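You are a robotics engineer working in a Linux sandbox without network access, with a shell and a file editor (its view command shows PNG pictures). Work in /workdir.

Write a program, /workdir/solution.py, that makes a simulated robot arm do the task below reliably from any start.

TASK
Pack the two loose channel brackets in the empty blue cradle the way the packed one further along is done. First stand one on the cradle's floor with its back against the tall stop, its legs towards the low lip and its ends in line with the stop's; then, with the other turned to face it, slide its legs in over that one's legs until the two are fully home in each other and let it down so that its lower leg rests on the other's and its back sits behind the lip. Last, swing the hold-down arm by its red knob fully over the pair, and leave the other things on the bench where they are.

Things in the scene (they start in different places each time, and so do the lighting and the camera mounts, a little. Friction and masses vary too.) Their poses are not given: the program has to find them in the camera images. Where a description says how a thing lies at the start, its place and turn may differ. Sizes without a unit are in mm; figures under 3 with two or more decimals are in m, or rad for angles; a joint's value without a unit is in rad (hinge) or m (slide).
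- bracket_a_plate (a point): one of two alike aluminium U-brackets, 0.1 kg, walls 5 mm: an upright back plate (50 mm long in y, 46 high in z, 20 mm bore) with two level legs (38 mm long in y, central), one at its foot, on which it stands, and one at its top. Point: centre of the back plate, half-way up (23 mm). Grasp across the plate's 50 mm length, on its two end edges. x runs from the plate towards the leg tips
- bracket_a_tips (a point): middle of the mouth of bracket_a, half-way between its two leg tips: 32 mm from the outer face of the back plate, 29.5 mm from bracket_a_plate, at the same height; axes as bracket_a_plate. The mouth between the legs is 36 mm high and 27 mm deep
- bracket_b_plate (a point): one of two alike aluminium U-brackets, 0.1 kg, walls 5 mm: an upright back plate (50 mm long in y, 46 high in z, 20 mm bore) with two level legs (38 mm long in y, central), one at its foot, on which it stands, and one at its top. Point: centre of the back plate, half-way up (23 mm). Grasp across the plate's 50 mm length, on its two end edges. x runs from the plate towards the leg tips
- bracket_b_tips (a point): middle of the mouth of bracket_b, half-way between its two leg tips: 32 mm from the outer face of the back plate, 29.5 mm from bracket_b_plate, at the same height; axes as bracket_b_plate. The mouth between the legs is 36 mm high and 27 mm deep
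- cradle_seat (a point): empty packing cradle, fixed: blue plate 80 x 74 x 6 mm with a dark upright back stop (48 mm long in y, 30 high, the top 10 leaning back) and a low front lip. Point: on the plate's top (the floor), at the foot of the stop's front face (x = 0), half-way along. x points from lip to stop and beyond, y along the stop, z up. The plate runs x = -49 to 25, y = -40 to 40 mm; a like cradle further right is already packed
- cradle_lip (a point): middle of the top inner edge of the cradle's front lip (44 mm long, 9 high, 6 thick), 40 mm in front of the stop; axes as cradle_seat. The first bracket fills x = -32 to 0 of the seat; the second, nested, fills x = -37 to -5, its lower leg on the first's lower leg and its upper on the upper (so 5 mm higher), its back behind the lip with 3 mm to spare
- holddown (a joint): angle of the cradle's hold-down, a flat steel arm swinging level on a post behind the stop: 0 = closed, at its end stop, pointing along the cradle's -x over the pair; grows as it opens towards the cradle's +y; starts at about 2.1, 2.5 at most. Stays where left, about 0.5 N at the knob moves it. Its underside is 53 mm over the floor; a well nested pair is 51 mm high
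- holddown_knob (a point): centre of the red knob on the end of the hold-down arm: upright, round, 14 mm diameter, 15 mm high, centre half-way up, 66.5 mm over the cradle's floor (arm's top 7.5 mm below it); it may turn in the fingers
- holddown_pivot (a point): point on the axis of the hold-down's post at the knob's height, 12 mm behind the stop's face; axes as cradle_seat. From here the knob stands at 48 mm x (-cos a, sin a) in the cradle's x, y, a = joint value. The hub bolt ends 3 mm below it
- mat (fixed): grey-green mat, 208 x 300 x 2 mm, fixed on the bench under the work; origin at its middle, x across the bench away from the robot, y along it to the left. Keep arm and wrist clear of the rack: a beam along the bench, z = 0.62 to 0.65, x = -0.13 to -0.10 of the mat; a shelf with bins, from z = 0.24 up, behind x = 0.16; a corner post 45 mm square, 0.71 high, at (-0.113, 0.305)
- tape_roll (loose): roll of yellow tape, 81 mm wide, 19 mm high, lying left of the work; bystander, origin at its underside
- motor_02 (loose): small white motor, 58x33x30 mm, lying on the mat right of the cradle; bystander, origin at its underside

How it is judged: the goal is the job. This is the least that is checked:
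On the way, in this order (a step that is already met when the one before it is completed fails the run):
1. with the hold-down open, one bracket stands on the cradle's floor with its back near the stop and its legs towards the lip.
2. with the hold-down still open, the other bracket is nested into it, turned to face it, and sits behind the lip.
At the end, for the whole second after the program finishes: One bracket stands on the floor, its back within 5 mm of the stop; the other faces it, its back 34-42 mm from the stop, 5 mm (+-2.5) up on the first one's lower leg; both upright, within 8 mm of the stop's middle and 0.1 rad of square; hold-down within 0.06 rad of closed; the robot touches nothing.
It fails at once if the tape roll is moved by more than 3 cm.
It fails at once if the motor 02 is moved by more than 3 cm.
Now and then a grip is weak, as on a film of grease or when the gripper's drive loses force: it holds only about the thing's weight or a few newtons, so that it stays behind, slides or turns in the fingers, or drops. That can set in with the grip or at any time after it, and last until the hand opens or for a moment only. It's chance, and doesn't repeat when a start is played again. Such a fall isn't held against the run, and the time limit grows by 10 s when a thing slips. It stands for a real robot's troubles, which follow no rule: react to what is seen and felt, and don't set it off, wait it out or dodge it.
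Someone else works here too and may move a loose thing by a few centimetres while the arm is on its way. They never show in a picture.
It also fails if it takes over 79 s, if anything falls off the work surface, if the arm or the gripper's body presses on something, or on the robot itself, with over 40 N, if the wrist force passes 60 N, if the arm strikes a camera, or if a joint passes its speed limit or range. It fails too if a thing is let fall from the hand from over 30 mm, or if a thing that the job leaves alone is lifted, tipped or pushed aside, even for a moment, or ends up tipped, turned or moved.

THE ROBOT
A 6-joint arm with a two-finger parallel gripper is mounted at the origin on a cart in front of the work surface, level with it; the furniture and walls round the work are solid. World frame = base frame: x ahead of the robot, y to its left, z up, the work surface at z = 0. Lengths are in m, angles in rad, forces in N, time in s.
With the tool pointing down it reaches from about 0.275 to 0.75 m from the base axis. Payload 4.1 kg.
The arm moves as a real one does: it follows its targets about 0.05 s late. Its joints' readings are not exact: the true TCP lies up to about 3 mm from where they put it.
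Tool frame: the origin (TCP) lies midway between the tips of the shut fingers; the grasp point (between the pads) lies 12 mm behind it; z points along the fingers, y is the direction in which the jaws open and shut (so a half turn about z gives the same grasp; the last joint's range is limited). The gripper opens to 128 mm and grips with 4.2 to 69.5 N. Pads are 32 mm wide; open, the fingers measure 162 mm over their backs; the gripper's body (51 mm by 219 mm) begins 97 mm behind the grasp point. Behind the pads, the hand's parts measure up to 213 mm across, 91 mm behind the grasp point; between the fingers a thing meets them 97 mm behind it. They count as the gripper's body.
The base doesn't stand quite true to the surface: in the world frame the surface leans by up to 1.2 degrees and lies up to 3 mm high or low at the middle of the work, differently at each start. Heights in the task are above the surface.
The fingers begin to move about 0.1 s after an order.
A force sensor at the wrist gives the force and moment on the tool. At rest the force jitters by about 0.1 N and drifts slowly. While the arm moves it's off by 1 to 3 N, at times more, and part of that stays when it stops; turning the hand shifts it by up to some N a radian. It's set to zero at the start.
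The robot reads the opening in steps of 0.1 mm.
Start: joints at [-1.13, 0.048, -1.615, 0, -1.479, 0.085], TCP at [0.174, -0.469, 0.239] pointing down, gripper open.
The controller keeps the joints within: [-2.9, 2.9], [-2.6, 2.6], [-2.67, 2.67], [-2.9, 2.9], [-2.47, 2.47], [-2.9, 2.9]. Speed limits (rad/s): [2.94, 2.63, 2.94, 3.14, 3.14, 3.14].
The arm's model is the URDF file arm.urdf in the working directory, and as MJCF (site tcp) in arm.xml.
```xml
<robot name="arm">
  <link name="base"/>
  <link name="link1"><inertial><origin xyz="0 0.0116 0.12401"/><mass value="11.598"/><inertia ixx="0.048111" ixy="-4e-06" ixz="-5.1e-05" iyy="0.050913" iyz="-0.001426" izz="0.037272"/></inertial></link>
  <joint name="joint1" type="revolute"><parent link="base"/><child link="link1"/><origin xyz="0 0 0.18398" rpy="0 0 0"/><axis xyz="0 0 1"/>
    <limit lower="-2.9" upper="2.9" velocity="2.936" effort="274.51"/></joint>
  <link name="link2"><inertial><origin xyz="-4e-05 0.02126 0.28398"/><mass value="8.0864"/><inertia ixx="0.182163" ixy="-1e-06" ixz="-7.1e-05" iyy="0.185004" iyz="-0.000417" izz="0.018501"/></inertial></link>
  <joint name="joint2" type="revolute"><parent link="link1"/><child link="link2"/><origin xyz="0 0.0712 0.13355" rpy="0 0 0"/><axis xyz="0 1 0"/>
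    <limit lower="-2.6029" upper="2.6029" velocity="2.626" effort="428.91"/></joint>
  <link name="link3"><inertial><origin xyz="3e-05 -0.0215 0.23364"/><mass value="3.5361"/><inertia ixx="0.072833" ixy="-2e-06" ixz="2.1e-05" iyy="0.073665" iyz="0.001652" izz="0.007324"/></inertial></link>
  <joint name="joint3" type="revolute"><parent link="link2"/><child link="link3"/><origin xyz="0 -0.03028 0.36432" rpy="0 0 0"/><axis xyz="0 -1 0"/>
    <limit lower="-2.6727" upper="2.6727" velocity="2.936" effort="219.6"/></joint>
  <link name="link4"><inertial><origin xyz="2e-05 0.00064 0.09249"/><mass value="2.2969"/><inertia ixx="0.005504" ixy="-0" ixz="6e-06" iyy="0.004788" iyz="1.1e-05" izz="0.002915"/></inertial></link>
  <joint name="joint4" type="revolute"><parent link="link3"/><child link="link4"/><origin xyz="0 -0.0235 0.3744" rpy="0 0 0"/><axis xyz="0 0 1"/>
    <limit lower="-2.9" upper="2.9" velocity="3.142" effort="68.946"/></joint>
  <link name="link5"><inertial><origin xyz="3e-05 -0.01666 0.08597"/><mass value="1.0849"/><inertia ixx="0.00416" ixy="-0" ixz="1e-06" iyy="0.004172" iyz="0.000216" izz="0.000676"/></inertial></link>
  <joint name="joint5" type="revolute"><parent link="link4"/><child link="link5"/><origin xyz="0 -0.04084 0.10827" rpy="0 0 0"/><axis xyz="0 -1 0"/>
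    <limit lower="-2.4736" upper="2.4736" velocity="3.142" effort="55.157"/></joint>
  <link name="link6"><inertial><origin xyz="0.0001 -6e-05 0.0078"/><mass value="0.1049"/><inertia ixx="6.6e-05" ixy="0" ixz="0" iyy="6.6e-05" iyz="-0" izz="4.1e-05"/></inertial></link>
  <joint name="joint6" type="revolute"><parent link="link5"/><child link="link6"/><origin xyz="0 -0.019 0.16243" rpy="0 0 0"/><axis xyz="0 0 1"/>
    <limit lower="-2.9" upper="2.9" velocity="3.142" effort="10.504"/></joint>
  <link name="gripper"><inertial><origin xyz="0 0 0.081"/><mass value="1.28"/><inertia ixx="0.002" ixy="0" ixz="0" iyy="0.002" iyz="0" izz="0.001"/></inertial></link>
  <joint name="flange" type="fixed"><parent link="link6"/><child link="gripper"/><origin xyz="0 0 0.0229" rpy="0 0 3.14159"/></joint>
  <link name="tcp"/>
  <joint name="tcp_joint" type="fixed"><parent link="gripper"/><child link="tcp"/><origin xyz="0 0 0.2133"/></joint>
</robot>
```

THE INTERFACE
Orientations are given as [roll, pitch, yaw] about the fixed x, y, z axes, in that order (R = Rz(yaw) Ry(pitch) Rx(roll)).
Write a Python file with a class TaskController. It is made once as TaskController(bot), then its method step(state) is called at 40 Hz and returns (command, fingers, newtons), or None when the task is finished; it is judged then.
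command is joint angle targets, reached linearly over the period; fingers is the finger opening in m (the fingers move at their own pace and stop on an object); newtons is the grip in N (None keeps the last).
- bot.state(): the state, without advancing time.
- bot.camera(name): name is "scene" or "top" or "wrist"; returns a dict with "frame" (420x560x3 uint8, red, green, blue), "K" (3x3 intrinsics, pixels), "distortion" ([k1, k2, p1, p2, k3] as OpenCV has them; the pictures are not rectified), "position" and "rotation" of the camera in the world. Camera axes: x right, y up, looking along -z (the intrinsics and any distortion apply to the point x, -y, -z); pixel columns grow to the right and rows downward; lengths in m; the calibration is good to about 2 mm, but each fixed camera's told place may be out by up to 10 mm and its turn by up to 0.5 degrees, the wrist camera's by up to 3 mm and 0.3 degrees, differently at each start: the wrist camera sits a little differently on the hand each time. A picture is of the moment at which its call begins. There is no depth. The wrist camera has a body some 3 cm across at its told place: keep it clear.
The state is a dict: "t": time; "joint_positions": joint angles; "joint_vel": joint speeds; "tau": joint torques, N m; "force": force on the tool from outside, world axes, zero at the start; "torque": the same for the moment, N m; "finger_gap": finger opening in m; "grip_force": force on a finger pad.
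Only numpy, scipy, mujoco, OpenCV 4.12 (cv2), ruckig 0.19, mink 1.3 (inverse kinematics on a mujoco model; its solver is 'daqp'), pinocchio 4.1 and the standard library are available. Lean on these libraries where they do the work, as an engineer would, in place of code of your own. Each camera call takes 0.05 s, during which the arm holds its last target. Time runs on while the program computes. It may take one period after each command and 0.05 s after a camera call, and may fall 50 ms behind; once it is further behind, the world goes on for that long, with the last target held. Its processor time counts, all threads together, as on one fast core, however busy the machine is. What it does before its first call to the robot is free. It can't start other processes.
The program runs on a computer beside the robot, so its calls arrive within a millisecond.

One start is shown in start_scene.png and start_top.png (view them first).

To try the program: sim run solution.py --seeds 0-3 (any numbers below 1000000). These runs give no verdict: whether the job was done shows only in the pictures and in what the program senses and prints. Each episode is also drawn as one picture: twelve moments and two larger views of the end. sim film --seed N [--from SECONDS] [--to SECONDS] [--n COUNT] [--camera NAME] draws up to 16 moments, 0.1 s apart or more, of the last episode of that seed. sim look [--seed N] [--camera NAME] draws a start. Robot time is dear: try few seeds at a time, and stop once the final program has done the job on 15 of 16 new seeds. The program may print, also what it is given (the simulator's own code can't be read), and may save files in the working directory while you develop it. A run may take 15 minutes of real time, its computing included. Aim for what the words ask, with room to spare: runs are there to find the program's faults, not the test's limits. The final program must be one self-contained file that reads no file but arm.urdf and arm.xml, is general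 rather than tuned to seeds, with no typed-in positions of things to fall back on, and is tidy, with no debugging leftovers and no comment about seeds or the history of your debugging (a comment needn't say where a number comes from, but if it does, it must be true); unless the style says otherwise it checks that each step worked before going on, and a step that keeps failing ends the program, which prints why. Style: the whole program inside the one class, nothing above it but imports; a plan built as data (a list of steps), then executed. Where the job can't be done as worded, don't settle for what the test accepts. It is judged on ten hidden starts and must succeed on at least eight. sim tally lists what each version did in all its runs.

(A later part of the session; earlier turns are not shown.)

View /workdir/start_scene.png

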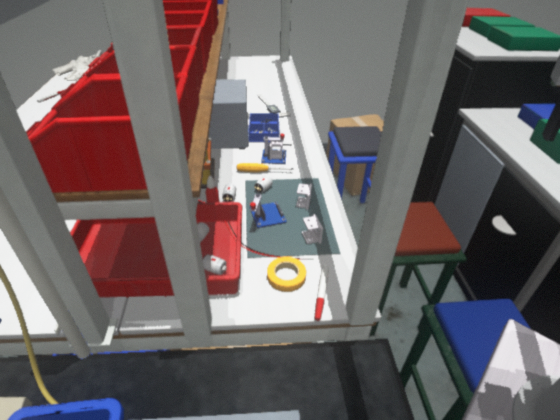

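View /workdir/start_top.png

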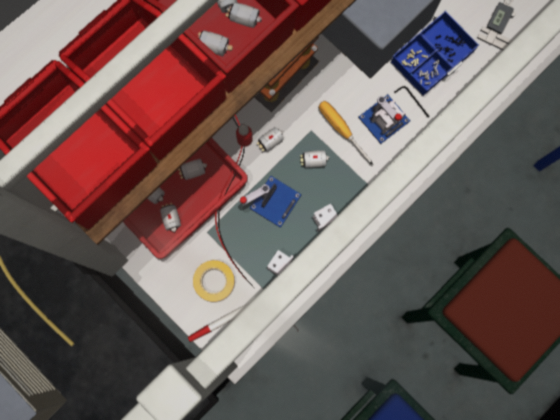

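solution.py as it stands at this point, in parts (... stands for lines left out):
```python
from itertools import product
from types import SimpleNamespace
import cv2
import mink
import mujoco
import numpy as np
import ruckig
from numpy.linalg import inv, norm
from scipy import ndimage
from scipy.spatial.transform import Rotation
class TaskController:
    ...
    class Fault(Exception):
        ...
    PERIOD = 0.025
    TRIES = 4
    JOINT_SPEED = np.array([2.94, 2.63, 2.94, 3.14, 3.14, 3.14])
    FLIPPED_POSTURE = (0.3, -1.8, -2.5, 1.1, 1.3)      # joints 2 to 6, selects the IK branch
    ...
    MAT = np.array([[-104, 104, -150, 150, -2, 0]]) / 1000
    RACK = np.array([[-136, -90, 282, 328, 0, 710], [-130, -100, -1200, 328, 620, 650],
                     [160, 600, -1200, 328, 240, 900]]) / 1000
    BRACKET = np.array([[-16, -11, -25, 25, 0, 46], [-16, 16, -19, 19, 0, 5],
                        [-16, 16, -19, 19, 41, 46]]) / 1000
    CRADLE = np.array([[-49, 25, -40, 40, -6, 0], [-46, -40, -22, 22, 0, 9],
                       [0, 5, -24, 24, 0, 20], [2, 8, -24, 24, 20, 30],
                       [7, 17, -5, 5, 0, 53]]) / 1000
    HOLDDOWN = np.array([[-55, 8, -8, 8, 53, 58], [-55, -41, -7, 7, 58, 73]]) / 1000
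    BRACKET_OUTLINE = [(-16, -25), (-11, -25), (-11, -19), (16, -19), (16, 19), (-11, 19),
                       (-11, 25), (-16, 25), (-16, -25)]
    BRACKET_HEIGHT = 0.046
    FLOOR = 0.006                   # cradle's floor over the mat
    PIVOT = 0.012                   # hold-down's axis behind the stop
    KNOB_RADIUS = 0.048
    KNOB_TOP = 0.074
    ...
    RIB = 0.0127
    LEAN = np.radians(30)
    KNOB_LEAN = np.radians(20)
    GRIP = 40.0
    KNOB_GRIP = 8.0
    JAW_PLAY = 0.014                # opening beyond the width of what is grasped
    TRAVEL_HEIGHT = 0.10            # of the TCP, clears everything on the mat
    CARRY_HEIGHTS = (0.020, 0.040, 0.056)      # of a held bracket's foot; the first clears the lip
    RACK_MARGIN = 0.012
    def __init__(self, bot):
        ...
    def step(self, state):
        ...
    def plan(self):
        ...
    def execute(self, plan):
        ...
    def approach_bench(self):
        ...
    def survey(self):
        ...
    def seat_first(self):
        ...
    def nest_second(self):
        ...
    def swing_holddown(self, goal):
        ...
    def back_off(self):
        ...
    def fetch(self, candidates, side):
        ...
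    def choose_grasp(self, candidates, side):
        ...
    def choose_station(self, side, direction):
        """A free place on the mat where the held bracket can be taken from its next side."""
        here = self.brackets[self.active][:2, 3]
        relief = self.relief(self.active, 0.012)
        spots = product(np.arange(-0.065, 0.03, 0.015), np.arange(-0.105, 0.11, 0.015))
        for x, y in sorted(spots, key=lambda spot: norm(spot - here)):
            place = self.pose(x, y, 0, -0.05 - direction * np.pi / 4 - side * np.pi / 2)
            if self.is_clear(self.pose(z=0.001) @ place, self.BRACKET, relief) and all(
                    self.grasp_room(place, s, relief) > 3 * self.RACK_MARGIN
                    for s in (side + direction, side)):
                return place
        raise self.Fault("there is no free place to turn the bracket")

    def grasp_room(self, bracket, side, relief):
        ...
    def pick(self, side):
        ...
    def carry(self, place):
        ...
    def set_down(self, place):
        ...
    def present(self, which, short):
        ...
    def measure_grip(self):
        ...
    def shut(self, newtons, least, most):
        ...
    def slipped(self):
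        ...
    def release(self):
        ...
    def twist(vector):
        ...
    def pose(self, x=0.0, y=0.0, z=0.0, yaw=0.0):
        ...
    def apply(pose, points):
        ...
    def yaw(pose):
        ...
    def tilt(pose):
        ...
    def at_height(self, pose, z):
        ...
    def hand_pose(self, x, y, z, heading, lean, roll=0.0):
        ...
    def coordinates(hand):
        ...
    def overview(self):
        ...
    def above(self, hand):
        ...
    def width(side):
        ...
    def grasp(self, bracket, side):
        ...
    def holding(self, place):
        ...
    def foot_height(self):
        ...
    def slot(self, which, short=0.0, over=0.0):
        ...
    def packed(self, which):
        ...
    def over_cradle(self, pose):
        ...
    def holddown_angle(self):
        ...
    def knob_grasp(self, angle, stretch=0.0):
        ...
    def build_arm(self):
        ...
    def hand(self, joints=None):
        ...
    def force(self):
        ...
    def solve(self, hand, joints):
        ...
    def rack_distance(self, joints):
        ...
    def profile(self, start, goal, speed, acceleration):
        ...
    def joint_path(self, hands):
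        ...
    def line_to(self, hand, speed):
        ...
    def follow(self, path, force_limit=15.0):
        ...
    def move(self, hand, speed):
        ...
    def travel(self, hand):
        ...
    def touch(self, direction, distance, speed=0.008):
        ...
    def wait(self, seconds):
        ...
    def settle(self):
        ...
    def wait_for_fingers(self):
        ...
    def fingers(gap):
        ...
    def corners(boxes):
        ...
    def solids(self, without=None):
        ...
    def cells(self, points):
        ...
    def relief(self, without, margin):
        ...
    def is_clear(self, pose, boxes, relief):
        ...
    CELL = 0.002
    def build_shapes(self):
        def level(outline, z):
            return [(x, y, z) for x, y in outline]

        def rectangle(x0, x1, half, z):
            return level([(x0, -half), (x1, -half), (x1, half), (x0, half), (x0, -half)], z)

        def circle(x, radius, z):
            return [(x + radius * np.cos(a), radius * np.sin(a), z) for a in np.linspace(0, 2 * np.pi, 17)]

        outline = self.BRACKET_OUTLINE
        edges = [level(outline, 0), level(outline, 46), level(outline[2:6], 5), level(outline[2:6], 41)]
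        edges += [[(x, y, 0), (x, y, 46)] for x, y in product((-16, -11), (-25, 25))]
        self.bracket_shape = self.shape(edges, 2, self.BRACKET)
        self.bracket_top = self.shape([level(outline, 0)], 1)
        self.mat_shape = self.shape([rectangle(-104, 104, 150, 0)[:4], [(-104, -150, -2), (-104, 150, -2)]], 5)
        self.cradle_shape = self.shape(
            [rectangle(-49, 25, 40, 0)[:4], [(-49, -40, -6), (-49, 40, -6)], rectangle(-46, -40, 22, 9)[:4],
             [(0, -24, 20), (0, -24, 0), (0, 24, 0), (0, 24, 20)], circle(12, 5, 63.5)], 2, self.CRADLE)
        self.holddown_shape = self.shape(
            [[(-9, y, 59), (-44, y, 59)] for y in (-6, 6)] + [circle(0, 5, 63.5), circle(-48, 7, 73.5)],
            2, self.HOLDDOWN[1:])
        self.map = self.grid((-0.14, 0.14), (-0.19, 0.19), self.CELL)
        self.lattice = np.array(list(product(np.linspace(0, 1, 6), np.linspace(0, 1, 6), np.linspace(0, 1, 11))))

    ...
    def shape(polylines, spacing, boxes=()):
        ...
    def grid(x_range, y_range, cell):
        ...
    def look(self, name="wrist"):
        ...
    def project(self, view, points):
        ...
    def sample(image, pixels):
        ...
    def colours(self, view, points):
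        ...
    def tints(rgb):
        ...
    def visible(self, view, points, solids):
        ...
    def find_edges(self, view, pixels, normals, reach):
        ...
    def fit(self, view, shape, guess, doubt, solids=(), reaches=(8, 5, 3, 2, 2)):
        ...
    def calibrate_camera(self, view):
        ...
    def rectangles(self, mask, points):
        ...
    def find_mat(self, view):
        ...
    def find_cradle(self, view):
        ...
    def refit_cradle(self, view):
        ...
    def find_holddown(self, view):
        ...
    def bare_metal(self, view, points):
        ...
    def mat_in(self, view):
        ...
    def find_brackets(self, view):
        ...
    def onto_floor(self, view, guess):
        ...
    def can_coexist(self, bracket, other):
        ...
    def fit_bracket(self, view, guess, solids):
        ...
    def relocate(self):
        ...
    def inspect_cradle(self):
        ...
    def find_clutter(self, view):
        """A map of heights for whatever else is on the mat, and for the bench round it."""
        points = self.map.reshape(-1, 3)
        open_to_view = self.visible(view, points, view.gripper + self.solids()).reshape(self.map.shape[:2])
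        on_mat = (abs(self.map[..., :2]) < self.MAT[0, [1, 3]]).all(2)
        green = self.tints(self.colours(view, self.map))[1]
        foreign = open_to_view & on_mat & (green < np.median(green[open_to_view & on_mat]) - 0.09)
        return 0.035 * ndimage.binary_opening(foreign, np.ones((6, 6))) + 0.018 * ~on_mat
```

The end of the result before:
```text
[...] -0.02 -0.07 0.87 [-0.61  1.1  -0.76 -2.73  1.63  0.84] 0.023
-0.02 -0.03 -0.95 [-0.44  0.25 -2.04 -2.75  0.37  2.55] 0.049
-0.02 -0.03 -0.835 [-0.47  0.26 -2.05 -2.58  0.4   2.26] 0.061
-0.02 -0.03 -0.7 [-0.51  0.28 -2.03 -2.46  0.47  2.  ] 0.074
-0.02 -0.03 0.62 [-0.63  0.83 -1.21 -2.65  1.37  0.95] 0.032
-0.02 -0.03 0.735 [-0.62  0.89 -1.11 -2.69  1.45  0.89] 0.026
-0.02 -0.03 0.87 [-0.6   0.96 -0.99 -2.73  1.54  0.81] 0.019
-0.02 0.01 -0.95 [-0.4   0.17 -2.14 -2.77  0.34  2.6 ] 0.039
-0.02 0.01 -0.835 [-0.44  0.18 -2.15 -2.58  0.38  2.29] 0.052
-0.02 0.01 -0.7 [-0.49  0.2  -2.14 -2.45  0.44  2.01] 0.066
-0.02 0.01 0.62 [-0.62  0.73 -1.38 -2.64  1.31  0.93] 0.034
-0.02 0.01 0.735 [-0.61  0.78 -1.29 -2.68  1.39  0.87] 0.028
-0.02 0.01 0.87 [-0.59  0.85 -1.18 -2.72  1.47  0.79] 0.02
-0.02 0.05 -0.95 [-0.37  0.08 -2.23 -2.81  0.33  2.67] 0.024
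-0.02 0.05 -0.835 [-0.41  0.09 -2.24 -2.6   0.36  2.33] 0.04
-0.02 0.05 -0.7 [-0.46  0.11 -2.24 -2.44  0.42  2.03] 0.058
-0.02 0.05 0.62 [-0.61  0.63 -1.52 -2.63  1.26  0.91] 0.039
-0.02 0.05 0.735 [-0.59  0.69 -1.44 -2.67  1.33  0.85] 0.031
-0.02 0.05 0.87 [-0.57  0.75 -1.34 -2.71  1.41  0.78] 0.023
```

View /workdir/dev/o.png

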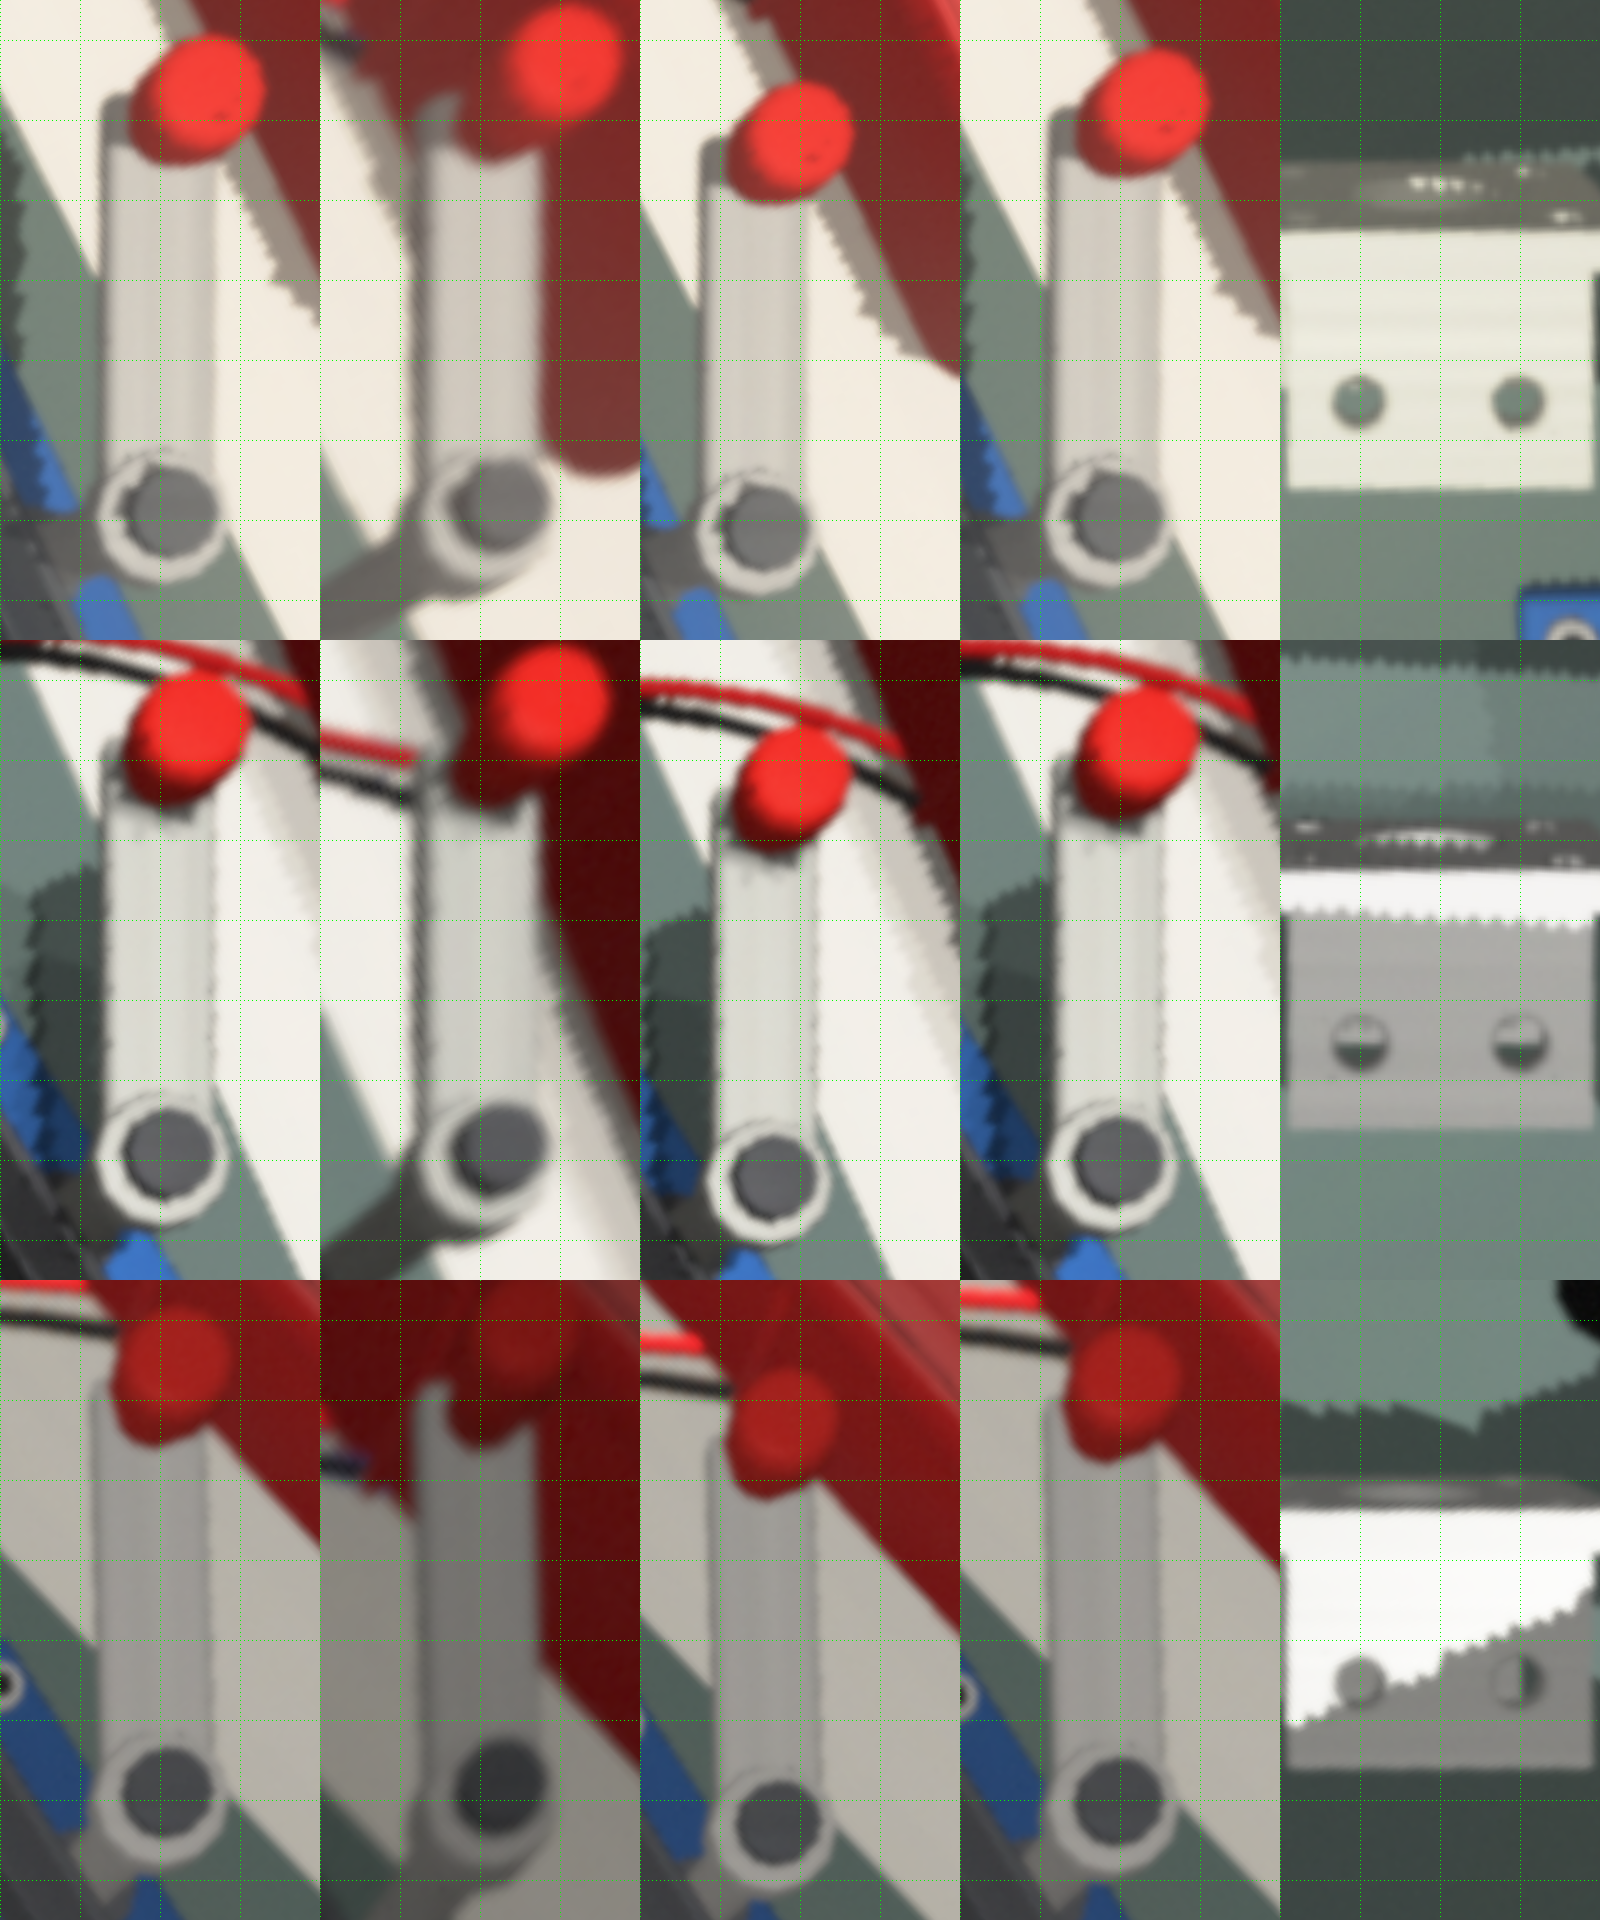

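```bash
cd /workdir; python - <<'E'
s=open('solution.py').read()
def r(a,b):
    global s
    assert s.count(a)==1,a
    s=s.replace(a,b)
r("""        def circle(x, radius, z):
            return [(x + radius * np.cos(a), radius * np.sin(a), z) for""","""        def circle(x, radius, z, y=0):
            return [(x + radius * np.cos(a), y + radius * np.sin(a), z) for""")
r("""        self.bracket_shape = self.shape(edges, 2""","""        edges += [circle(5, 3.3, 46, y) for y in (-10, 10)]
        self.bracket_shape = self.shape(edges, 2""")
r("circle(12, 5, 63.5)","circle(12, 5.6, 63.5)")
r("""[[(-9, y, 59), (-44, y, 59)] for y in (-6, 6)] + [circle(0, 5, 63.5), circle(-48, 7, 73.5)],
            2, self.HOLDDOWN[1:])""","""[[(-9, y, 59), (-44, y, 59)] for y in (-7, 7)] + [circle(0, 5.6, 63.5), circle(-48, 7, 73)], 2)""")
r("0.018 * ~on_mat","0.018 * beside")
r("""        green = self.tints(self.colours(view, self.map))[1]
""","""        beside = abs(self.map[..., 1]) > self.MAT[0, 3] + 0.02
        green = self.tints(self.colours(view, self.map))[1]
""")
r("np.arange(-0.065, 0.03, 0.015)","np.arange(-0.07, 0.03, 0.015)")
open('solution.py','w').write(s)
E
sed -i 's/sd_,0,round/sd_,six(c.choose_station(sd_,1)),round/; /set_printoptions(precision=2)/,$d' dev/off.py; python dev/off.py | grep -v told
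```

View /workdir/dev/o.png

```text
== 1 top [ 644.5 -119.5    0.     0.     0.    45. ] 0.08
 shift [-1.4 -1.3 -1.3] [0.84]
 mat [ 656.1 -128.     2.     0.3    0.8   45.4] [0.94]
 cradle [58.4 18.8  5.7  0.  -0.  -2.3] [0.96, 0.44, 0.7, 0.58]
 br [array([-40.1, -33. ,   0.5,   0. ,   0. ,  -3.1]), array([-36. ,  78.6,   0.4,   0. ,   0. ,   2.5])] [0.98, 0.9, 0.44, 0.41, 0.58, 0.55, 0.58, 0.52, 0.5, 0.53, 0.27, 0.2, 0.9, 0.41, 0.58, 0.55, 0.58, 0.52, 0.5, 0.53, 0.27, 0.2] 0.41
 hd 2.022 [0.35, 0.3, 0.46, 0.92, 0.94, 0.92, 0.92]
 grasp 0 0 [-40.  -30.    0.    0.    0.  -47.9] 0.01 0.0 [[0.085, -1, -1, -1], [0.083, -1, -1, -1]]
 reloc [-0.   0.1  0.6  0.   0.  -0.1] [0.9]
 recradle [-0.7  0.3 -0.2  0.  -0.   0.1] [  12.     0.2    0.     0.    -0.  -116.4] 2.032 [0.89, 0.49, 0.68, 0.71, 0.29, 0.28, 0.33, 0.34]
== 2 top [ 652.5 -127.5    0.     0.     0.    45. ] 0.04
 shift [-1.9  1.4 -0.5] [0.89]
 mat [ 647.  -127.5    0.5    0.2   -0.7   44.2] [0.95]
 cradle [ 60.8  32.3   6.4   0.   -0.  -11.2] [0.8, 0.44, 0.62, 0.52]
 br [array([-39.6, -42.7,   0.5,   0. ,   0. , -24.1]), array([-41. , 103.3,   0.3,   0. ,   0.1,   9. ])] [0.99, 0.22, 0.88, 0.19, 0.46, 0.24, 0.24, 0.15, 0.18, 0.21, 0.4, 0.49, 0.22, 0.88, 0.19, 0.24, 0.24, 0.15, 0.18, 0.21, 0.4, 0.49] 0.48
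 hd 2.111 [0.38, 0.45, 0.4, 0.38, 0.43, 0.55, 0.58, 0.62, 0.5]
 grasp 0 0 [-55.  -45.    0.    0.    0.  -47.9] 0.01 0.01 [[0.099, 0.012, -1, -1], [0.069, -1, -1, -1]]
 reloc [ 0.1  0.7  0.3  0.   0.  -0.1] [0.88]
 recradle [-0.1  1.5 -0.5  0.  -0.  -0.1] [  12.    -0.     0.     0.     0.  -119.8] 2.09 [0.92, 0.81, 0.85, 0.67, 0.37, 0.41, 0.42]
== 5 top [ 665.5 -144.5    0.     0.     0.    45. ] 0.04
 shift [ 3.9  0.3 -4.6] [0.88]
 mat [ 674.8 -138.8   -5.     0.5   -0.6   44.4] [0.93]
 cradle [ 55.4  16.9   5.7   0.   -0.  -11.5] [0.95, 0.41, 0.7, 0.54]
 br [array([-38.9, -30.3,   0.5,   0. ,   0. , -18.1]), array([-46.4, 119.5,   0.2,   0. ,  -0. ,  24.1])] [0.98, 0.2, 0.37, 0.44, 0.21, 0.83, 0.71, 0.26, 0.76, 0.19, 0.23, 0.35, 0.2, 0.37, 0.21, 0.83, 0.71, 0.26, 0.76, 0.19, 0.23, 0.35] 0.46
 hd 2.038 [0.37, 0.43, 0.49, 0.34, 0.36, 0.48, 0.93, 0.91, 0.81]
 grasp 0 0 [-40.  -30.    0.    0.    0.  -47.9] 0.01 0.0 [[0.103, -1, -1, -1], [0.082, -1, -1, -1]]
 reloc [ 0.   0.3  0.7 -0.   0.  -0. ] [0.89]
 recradle [-1.1  0.8 -0.4  0.  -0.   0. ] [  12.1   -0.     0.    -0.    -0.  -118.2] 2.063 [0.88, 0.5, 0.9, 0.88, 0.93, 0.32]
== 6 top [ 662.5 -125.5    0.     0.     0.    45. ] 0.05
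 shift [ 0.1  1.7 -3.5] [0.98]
 mat [ 665.  -119.1    3.6    0.5    0.3   44.8] [0.97]
 cradle [66.4 28.1  5.9  0.  -0.  -4.3] [0.95, 0.48, 0.71, 0.65]
 br [array([-34.3,  86.8,   0.6,   0. ,   0.1,  19.7]), array([-46.7, -18.6,   0.4,   0. ,   0. ,  24.1])] [0.92, 0.93, 0.23, 0.26, 0.38, 0.22, 0.44, 0.27, 0.37, 0.23, 0.24, 0.42, 0.92, 0.23, 0.26, 0.22, 0.44, 0.27, 0.37, 0.23, 0.24, 0.42] 0.5
 hd 1.451 [0.56, 0.4, 0.4]
 grasp 0 0 [-25.   45.    0.    0.    0.  -47.9] 0.01 0.04 [[0.102, -1, -1, -1], [0.073, -1, -1, -1]]
 reloc [-0.   0.3  0.7  0.   0.  -0.1] [0.97]
 recradle [-0.6  0.7 -0.1  0.   0.  -0. ] [  12.2   -0.1    0.    -0.     0.  -112.8] 1.968 [0.88, 0.53, 0.54, 0.83, 0.82, 0.82, 0.42]
== 7 top [ 648.5 -131.5    0.     0.     0.    45. ] 0.04
 shift [-0.1  0.1 -1.8] [0.97]
 mat [ 649.  -129.6    1.8    0.    -0.8   44.7] [0.95]
 cradle [58.3 39.3  5.4 -0.  -0.   8. ] [0.97, 0.44, 0.7, 0.62]
 br [array([-41.4, -43. ,   0.3,   0. ,   0. ,   3.4]), array([-31.9,  89.8,   0.4,   0. ,   0. , -15.3])] [0.85, 0.93, 0.26, 0.44, 0.23, 0.52, 0.18, 0.3, 0.36, 0.38, 0.27, 0.31, 0.85, 0.26, 0.23, 0.52, 0.18, 0.3, 0.36, 0.38, 0.27, 0.31] 0.46
 hd 2.137 [0.3, 0.83, 0.83, 0.81, 0.5, 0.48, 0.53]
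 grasp 0 0 [-70.  -45.    0.    0.    0.  -47.9] 0.01 0.01 [[0.06, -1, -1, -1], [0.036, -1, -1, -1]]
 reloc [ 0.1  0.3  0.6  0.  -0.   0.1] [0.89]
 recradle [-0.2  0.6 -0.2 -0.  -0.   0. ] [  12.1   -0.     0.    -0.    -0.  -122.5] 2.138 [0.94, 0.69, 0.83, 0.79, 0.42]
== 8 top [ 652.5 -127.5    0.     0.     0.    45. ] 0.05
 shift [-0.5  0.  -1.7] [0.85]
 mat [ 656.  -120.     1.4   -0.1    0.4   44.9] [0.97]
 cradle [64.8 17.3  6.1  0.   0.  -3.1] [0.97, 0.48, 0.72, 0.63]
 br [array([-43.4, -57.9,   0.7,  -0. ,   0.1, -16.6]), array([-43.9,  93. ,   0.4,   0. ,  -0. ,  -5.2])] [0.98, 0.82, 0.29, 0.43, 0.28, 0.23, 0.43, 0.23, 0.19, 0.21, 0.37, 0.32, 0.82, 0.29, 0.28, 0.23, 0.43, 0.23, 0.19, 0.21, 0.37, 0.32] 0.45
 hd 2.073 [0.41, 0.4, 0.6, 0.42, 0.47, 0.54, 0.9, 0.91]
 grasp 0 0 [-40.  -60.    0.    0.    0.  -47.9] 0.01 0.0 [[0.094, -1, -1, -1], [0.056, -1, -1, -1]]
 reloc [0.  0.6 0.7 0.1 0.1 0.1] [0.85]
 recradle [-0.7  1.4 -0.2  0.  -0.  -0. ] [  11.9    0.1    0.     0.     0.  -119.6] 2.088 [0.94, 0.5, 0.71, 0.7, 0.68, 0.49, 0.48]
== 10 top [ 661.5 -152.5    0.     0.     0.    45. ] 0.05
 shift [-1.5 -1.1  0.7] [0.9]
 mat [ 665.9 -151.7    2.7    0.7    0.2   44.6] [0.98]
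 cradle [61.1  6.3  5.6  0.  -0.   8.7] [0.87, 0.56, 0.68, 0.42]
 br [array([-37.4, -25.3,   0.4,  -0. ,   0. ,  29.9]), array([-38.3, 108.7,   0.4,   0. ,   0. , -11. ])] [0.87, 0.81, 0.49, 0.45, 0.26, 0.17, 0.31, 0.24, 0.19, 0.13, 0.18, 0.28, 0.81, 0.45, 0.26, 0.17, 0.31, 0.24, 0.19, 0.13, 0.18, 0.28] 0.47
 hd 2.123 [0.42, 0.44, 0.91, 0.88, 0.31, 0.39, 0.29]
 grasp 0 0 [-55.  -30.    0.    0.    0.  -47.9] 0.01 0.01 [[0.051, -1, -1, -1], [0.028, -1, -1, -1]]
 reloc [-0.1  0.5  0.9  0.   0.  -0.1] [0.8]
 recradle [-1.   0.4 -0.   0.  -0.   0. ] [  12.    -0.1    0.     0.     0.  -122.1] 2.13 [0.93, 0.92, 0.94, 0.97]
== 11 top [ 645.5 -128.5    0.     0.     0.    45. ] 0.04
 shift [-2.   2.   0.1] [0.99]
 mat [ 662.5 -125.4   -0.4   -0.8   -0.    44.2] [0.98]
 cradle [56.4 41.5  5.9  0.  -0.  -9.3] [0.83, 0.4, 0.67, 0.49]
 br [array([-34.8, -44.6,   0.3,  -0. ,   0. ,  20. ]), array([-28.9, 100.1,   0.2,   0. ,   0. ,   0.9])] [0.91, 0.92, 0.16, 0.14, 0.41, 0.19, 0.12, 0.24, 0.43, 0.41, 0.2, 0.26, 0.91, 0.16, 0.14, 0.41, 0.19, 0.12, 0.24, 0.41, 0.2, 0.26] 0.45
 hd 2.036 [0.35, 0.34, 0.25, 0.22, 0.36, 0.77, 0.72, 0.76, 0.77]
 grasp 0 0 [-40.  -45.    0.    0.    0.  -47.9] 0.01 0.0 [[0.068, -1, -1, -1], [0.059, -1, -1, -1]]
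 reloc [ 0.4  0.6  0.5 -0.   0.  -0.2] [0.99]
 recradle [-0.9  1.5 -0.6 -0.  -0.  -0. ] [  11.8    0.1   -0.     0.    -0.  -118. ] 2.06 [0.97, 0.68, 0.7, 0.75, 0.43, 0.46, 0.49, 0.48]
== 13 top [ 664.5 -111.5    0.     0.     0.    45. ] 0.04
 shift [ 0.4  2.5 -2.2] [0.91]
 mat [ 660.3 -112.5    2.2    0.4    0.    44.4] [0.93]
 cradle [ 54.9  41.7   6.7   0.   -0.  -12.4] [0.92, 0.34, 0.66, 0.55]
 br [array([-44.5, -46.1,   0.4,   0. ,   0. ,  -6.4]), array([-30.5, 118.4,   0.2,   0. ,   0. ,  22.2])] [0.95, 0.2, 0.46, 0.22, 0.24, 0.25, 0.22, 0.17, 0.2, 0.78, 0.24, 0.18, 0.2, 0.22, 0.24, 0.25, 0.22, 0.17, 0.2, 0.78, 0.24, 0.18] 0.45
 hd 1.912 [0.39, 0.45, 0.41, 0.45, 0.47, 0.8, 0.78]
 grasp 0 0 [-40.  -45.    0.    0.    0.  -47.9] 0.01 0.0 [[0.093, -1, -1, -1], [0.077, -1, -1, -1]]
 reloc [-0.2  0.3  0.4  0.1  0.   0.3] [0.9]
 recradle [-0.7  1.6 -0.9  0.  -0.  -0.2] [  11.9    0.1    0.     0.    -0.  -111. ] 1.937 [0.96, 0.39, 0.4, 0.37, 0.8, 0.79, 0.34, 0.39, 0.35, 0.45]
== 14 top [ 650.5 -112.2    0.     0.     0.    45.9] 0.05
 shift [-1.1  1.3 -1.4] [0.98]
 mat [ 644.8 -131.5    2.1   -0.    -0.1   45.3] [0.43]
 cradle [79.7 25.6  5.6 -0.  -0.   5.5] [0.9, 0.56, 0.71, 0.54]
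 br [array([-17. , -32.2,   0.5,  -0.1,   0. ,   0.5]), array([-22.7,  90.8,   0.2,   0. ,  -0.1, -30. ])] [0.98, 0.79, 0.46, 0.25, 0.57, 0.29, 0.22, 0.41, 0.2, 0.27, 0.28, 0.21, 0.79, 0.25, 0.57, 0.29, 0.22, 0.41, 0.2, 0.27, 0.28, 0.21] 0.45
 hd 2.066 [0.41, 0.39, 0.3, 0.44, 0.46, 0.59, 0.53, 0.58]
Traceback (most recent call last):
  File "/workdir/dev/off.py", line 33, in <module>
    c.active,sd_=c.choose_grasp(range(2),2); t1=time.process_time();print(' grasp',c.active,sd_,six(c.choose_station(sd_,1)),round(t1-t,2),round(time.process_time()-t1,2),[[round(c.grasp_room(c.brackets[i],k,c.relief(i,.002)),3) for k in range(4)] for i in (0,1)])
                                                                                                    ~~~~~~~~~~~~~~~~^^^^^^^
  File "/workdir/solution.py", line 255, in choose_station
    raise self.Fault("there is no free place to turn the bracket")
solution.TaskController.Fault: there is no free place to turn the bracket
```

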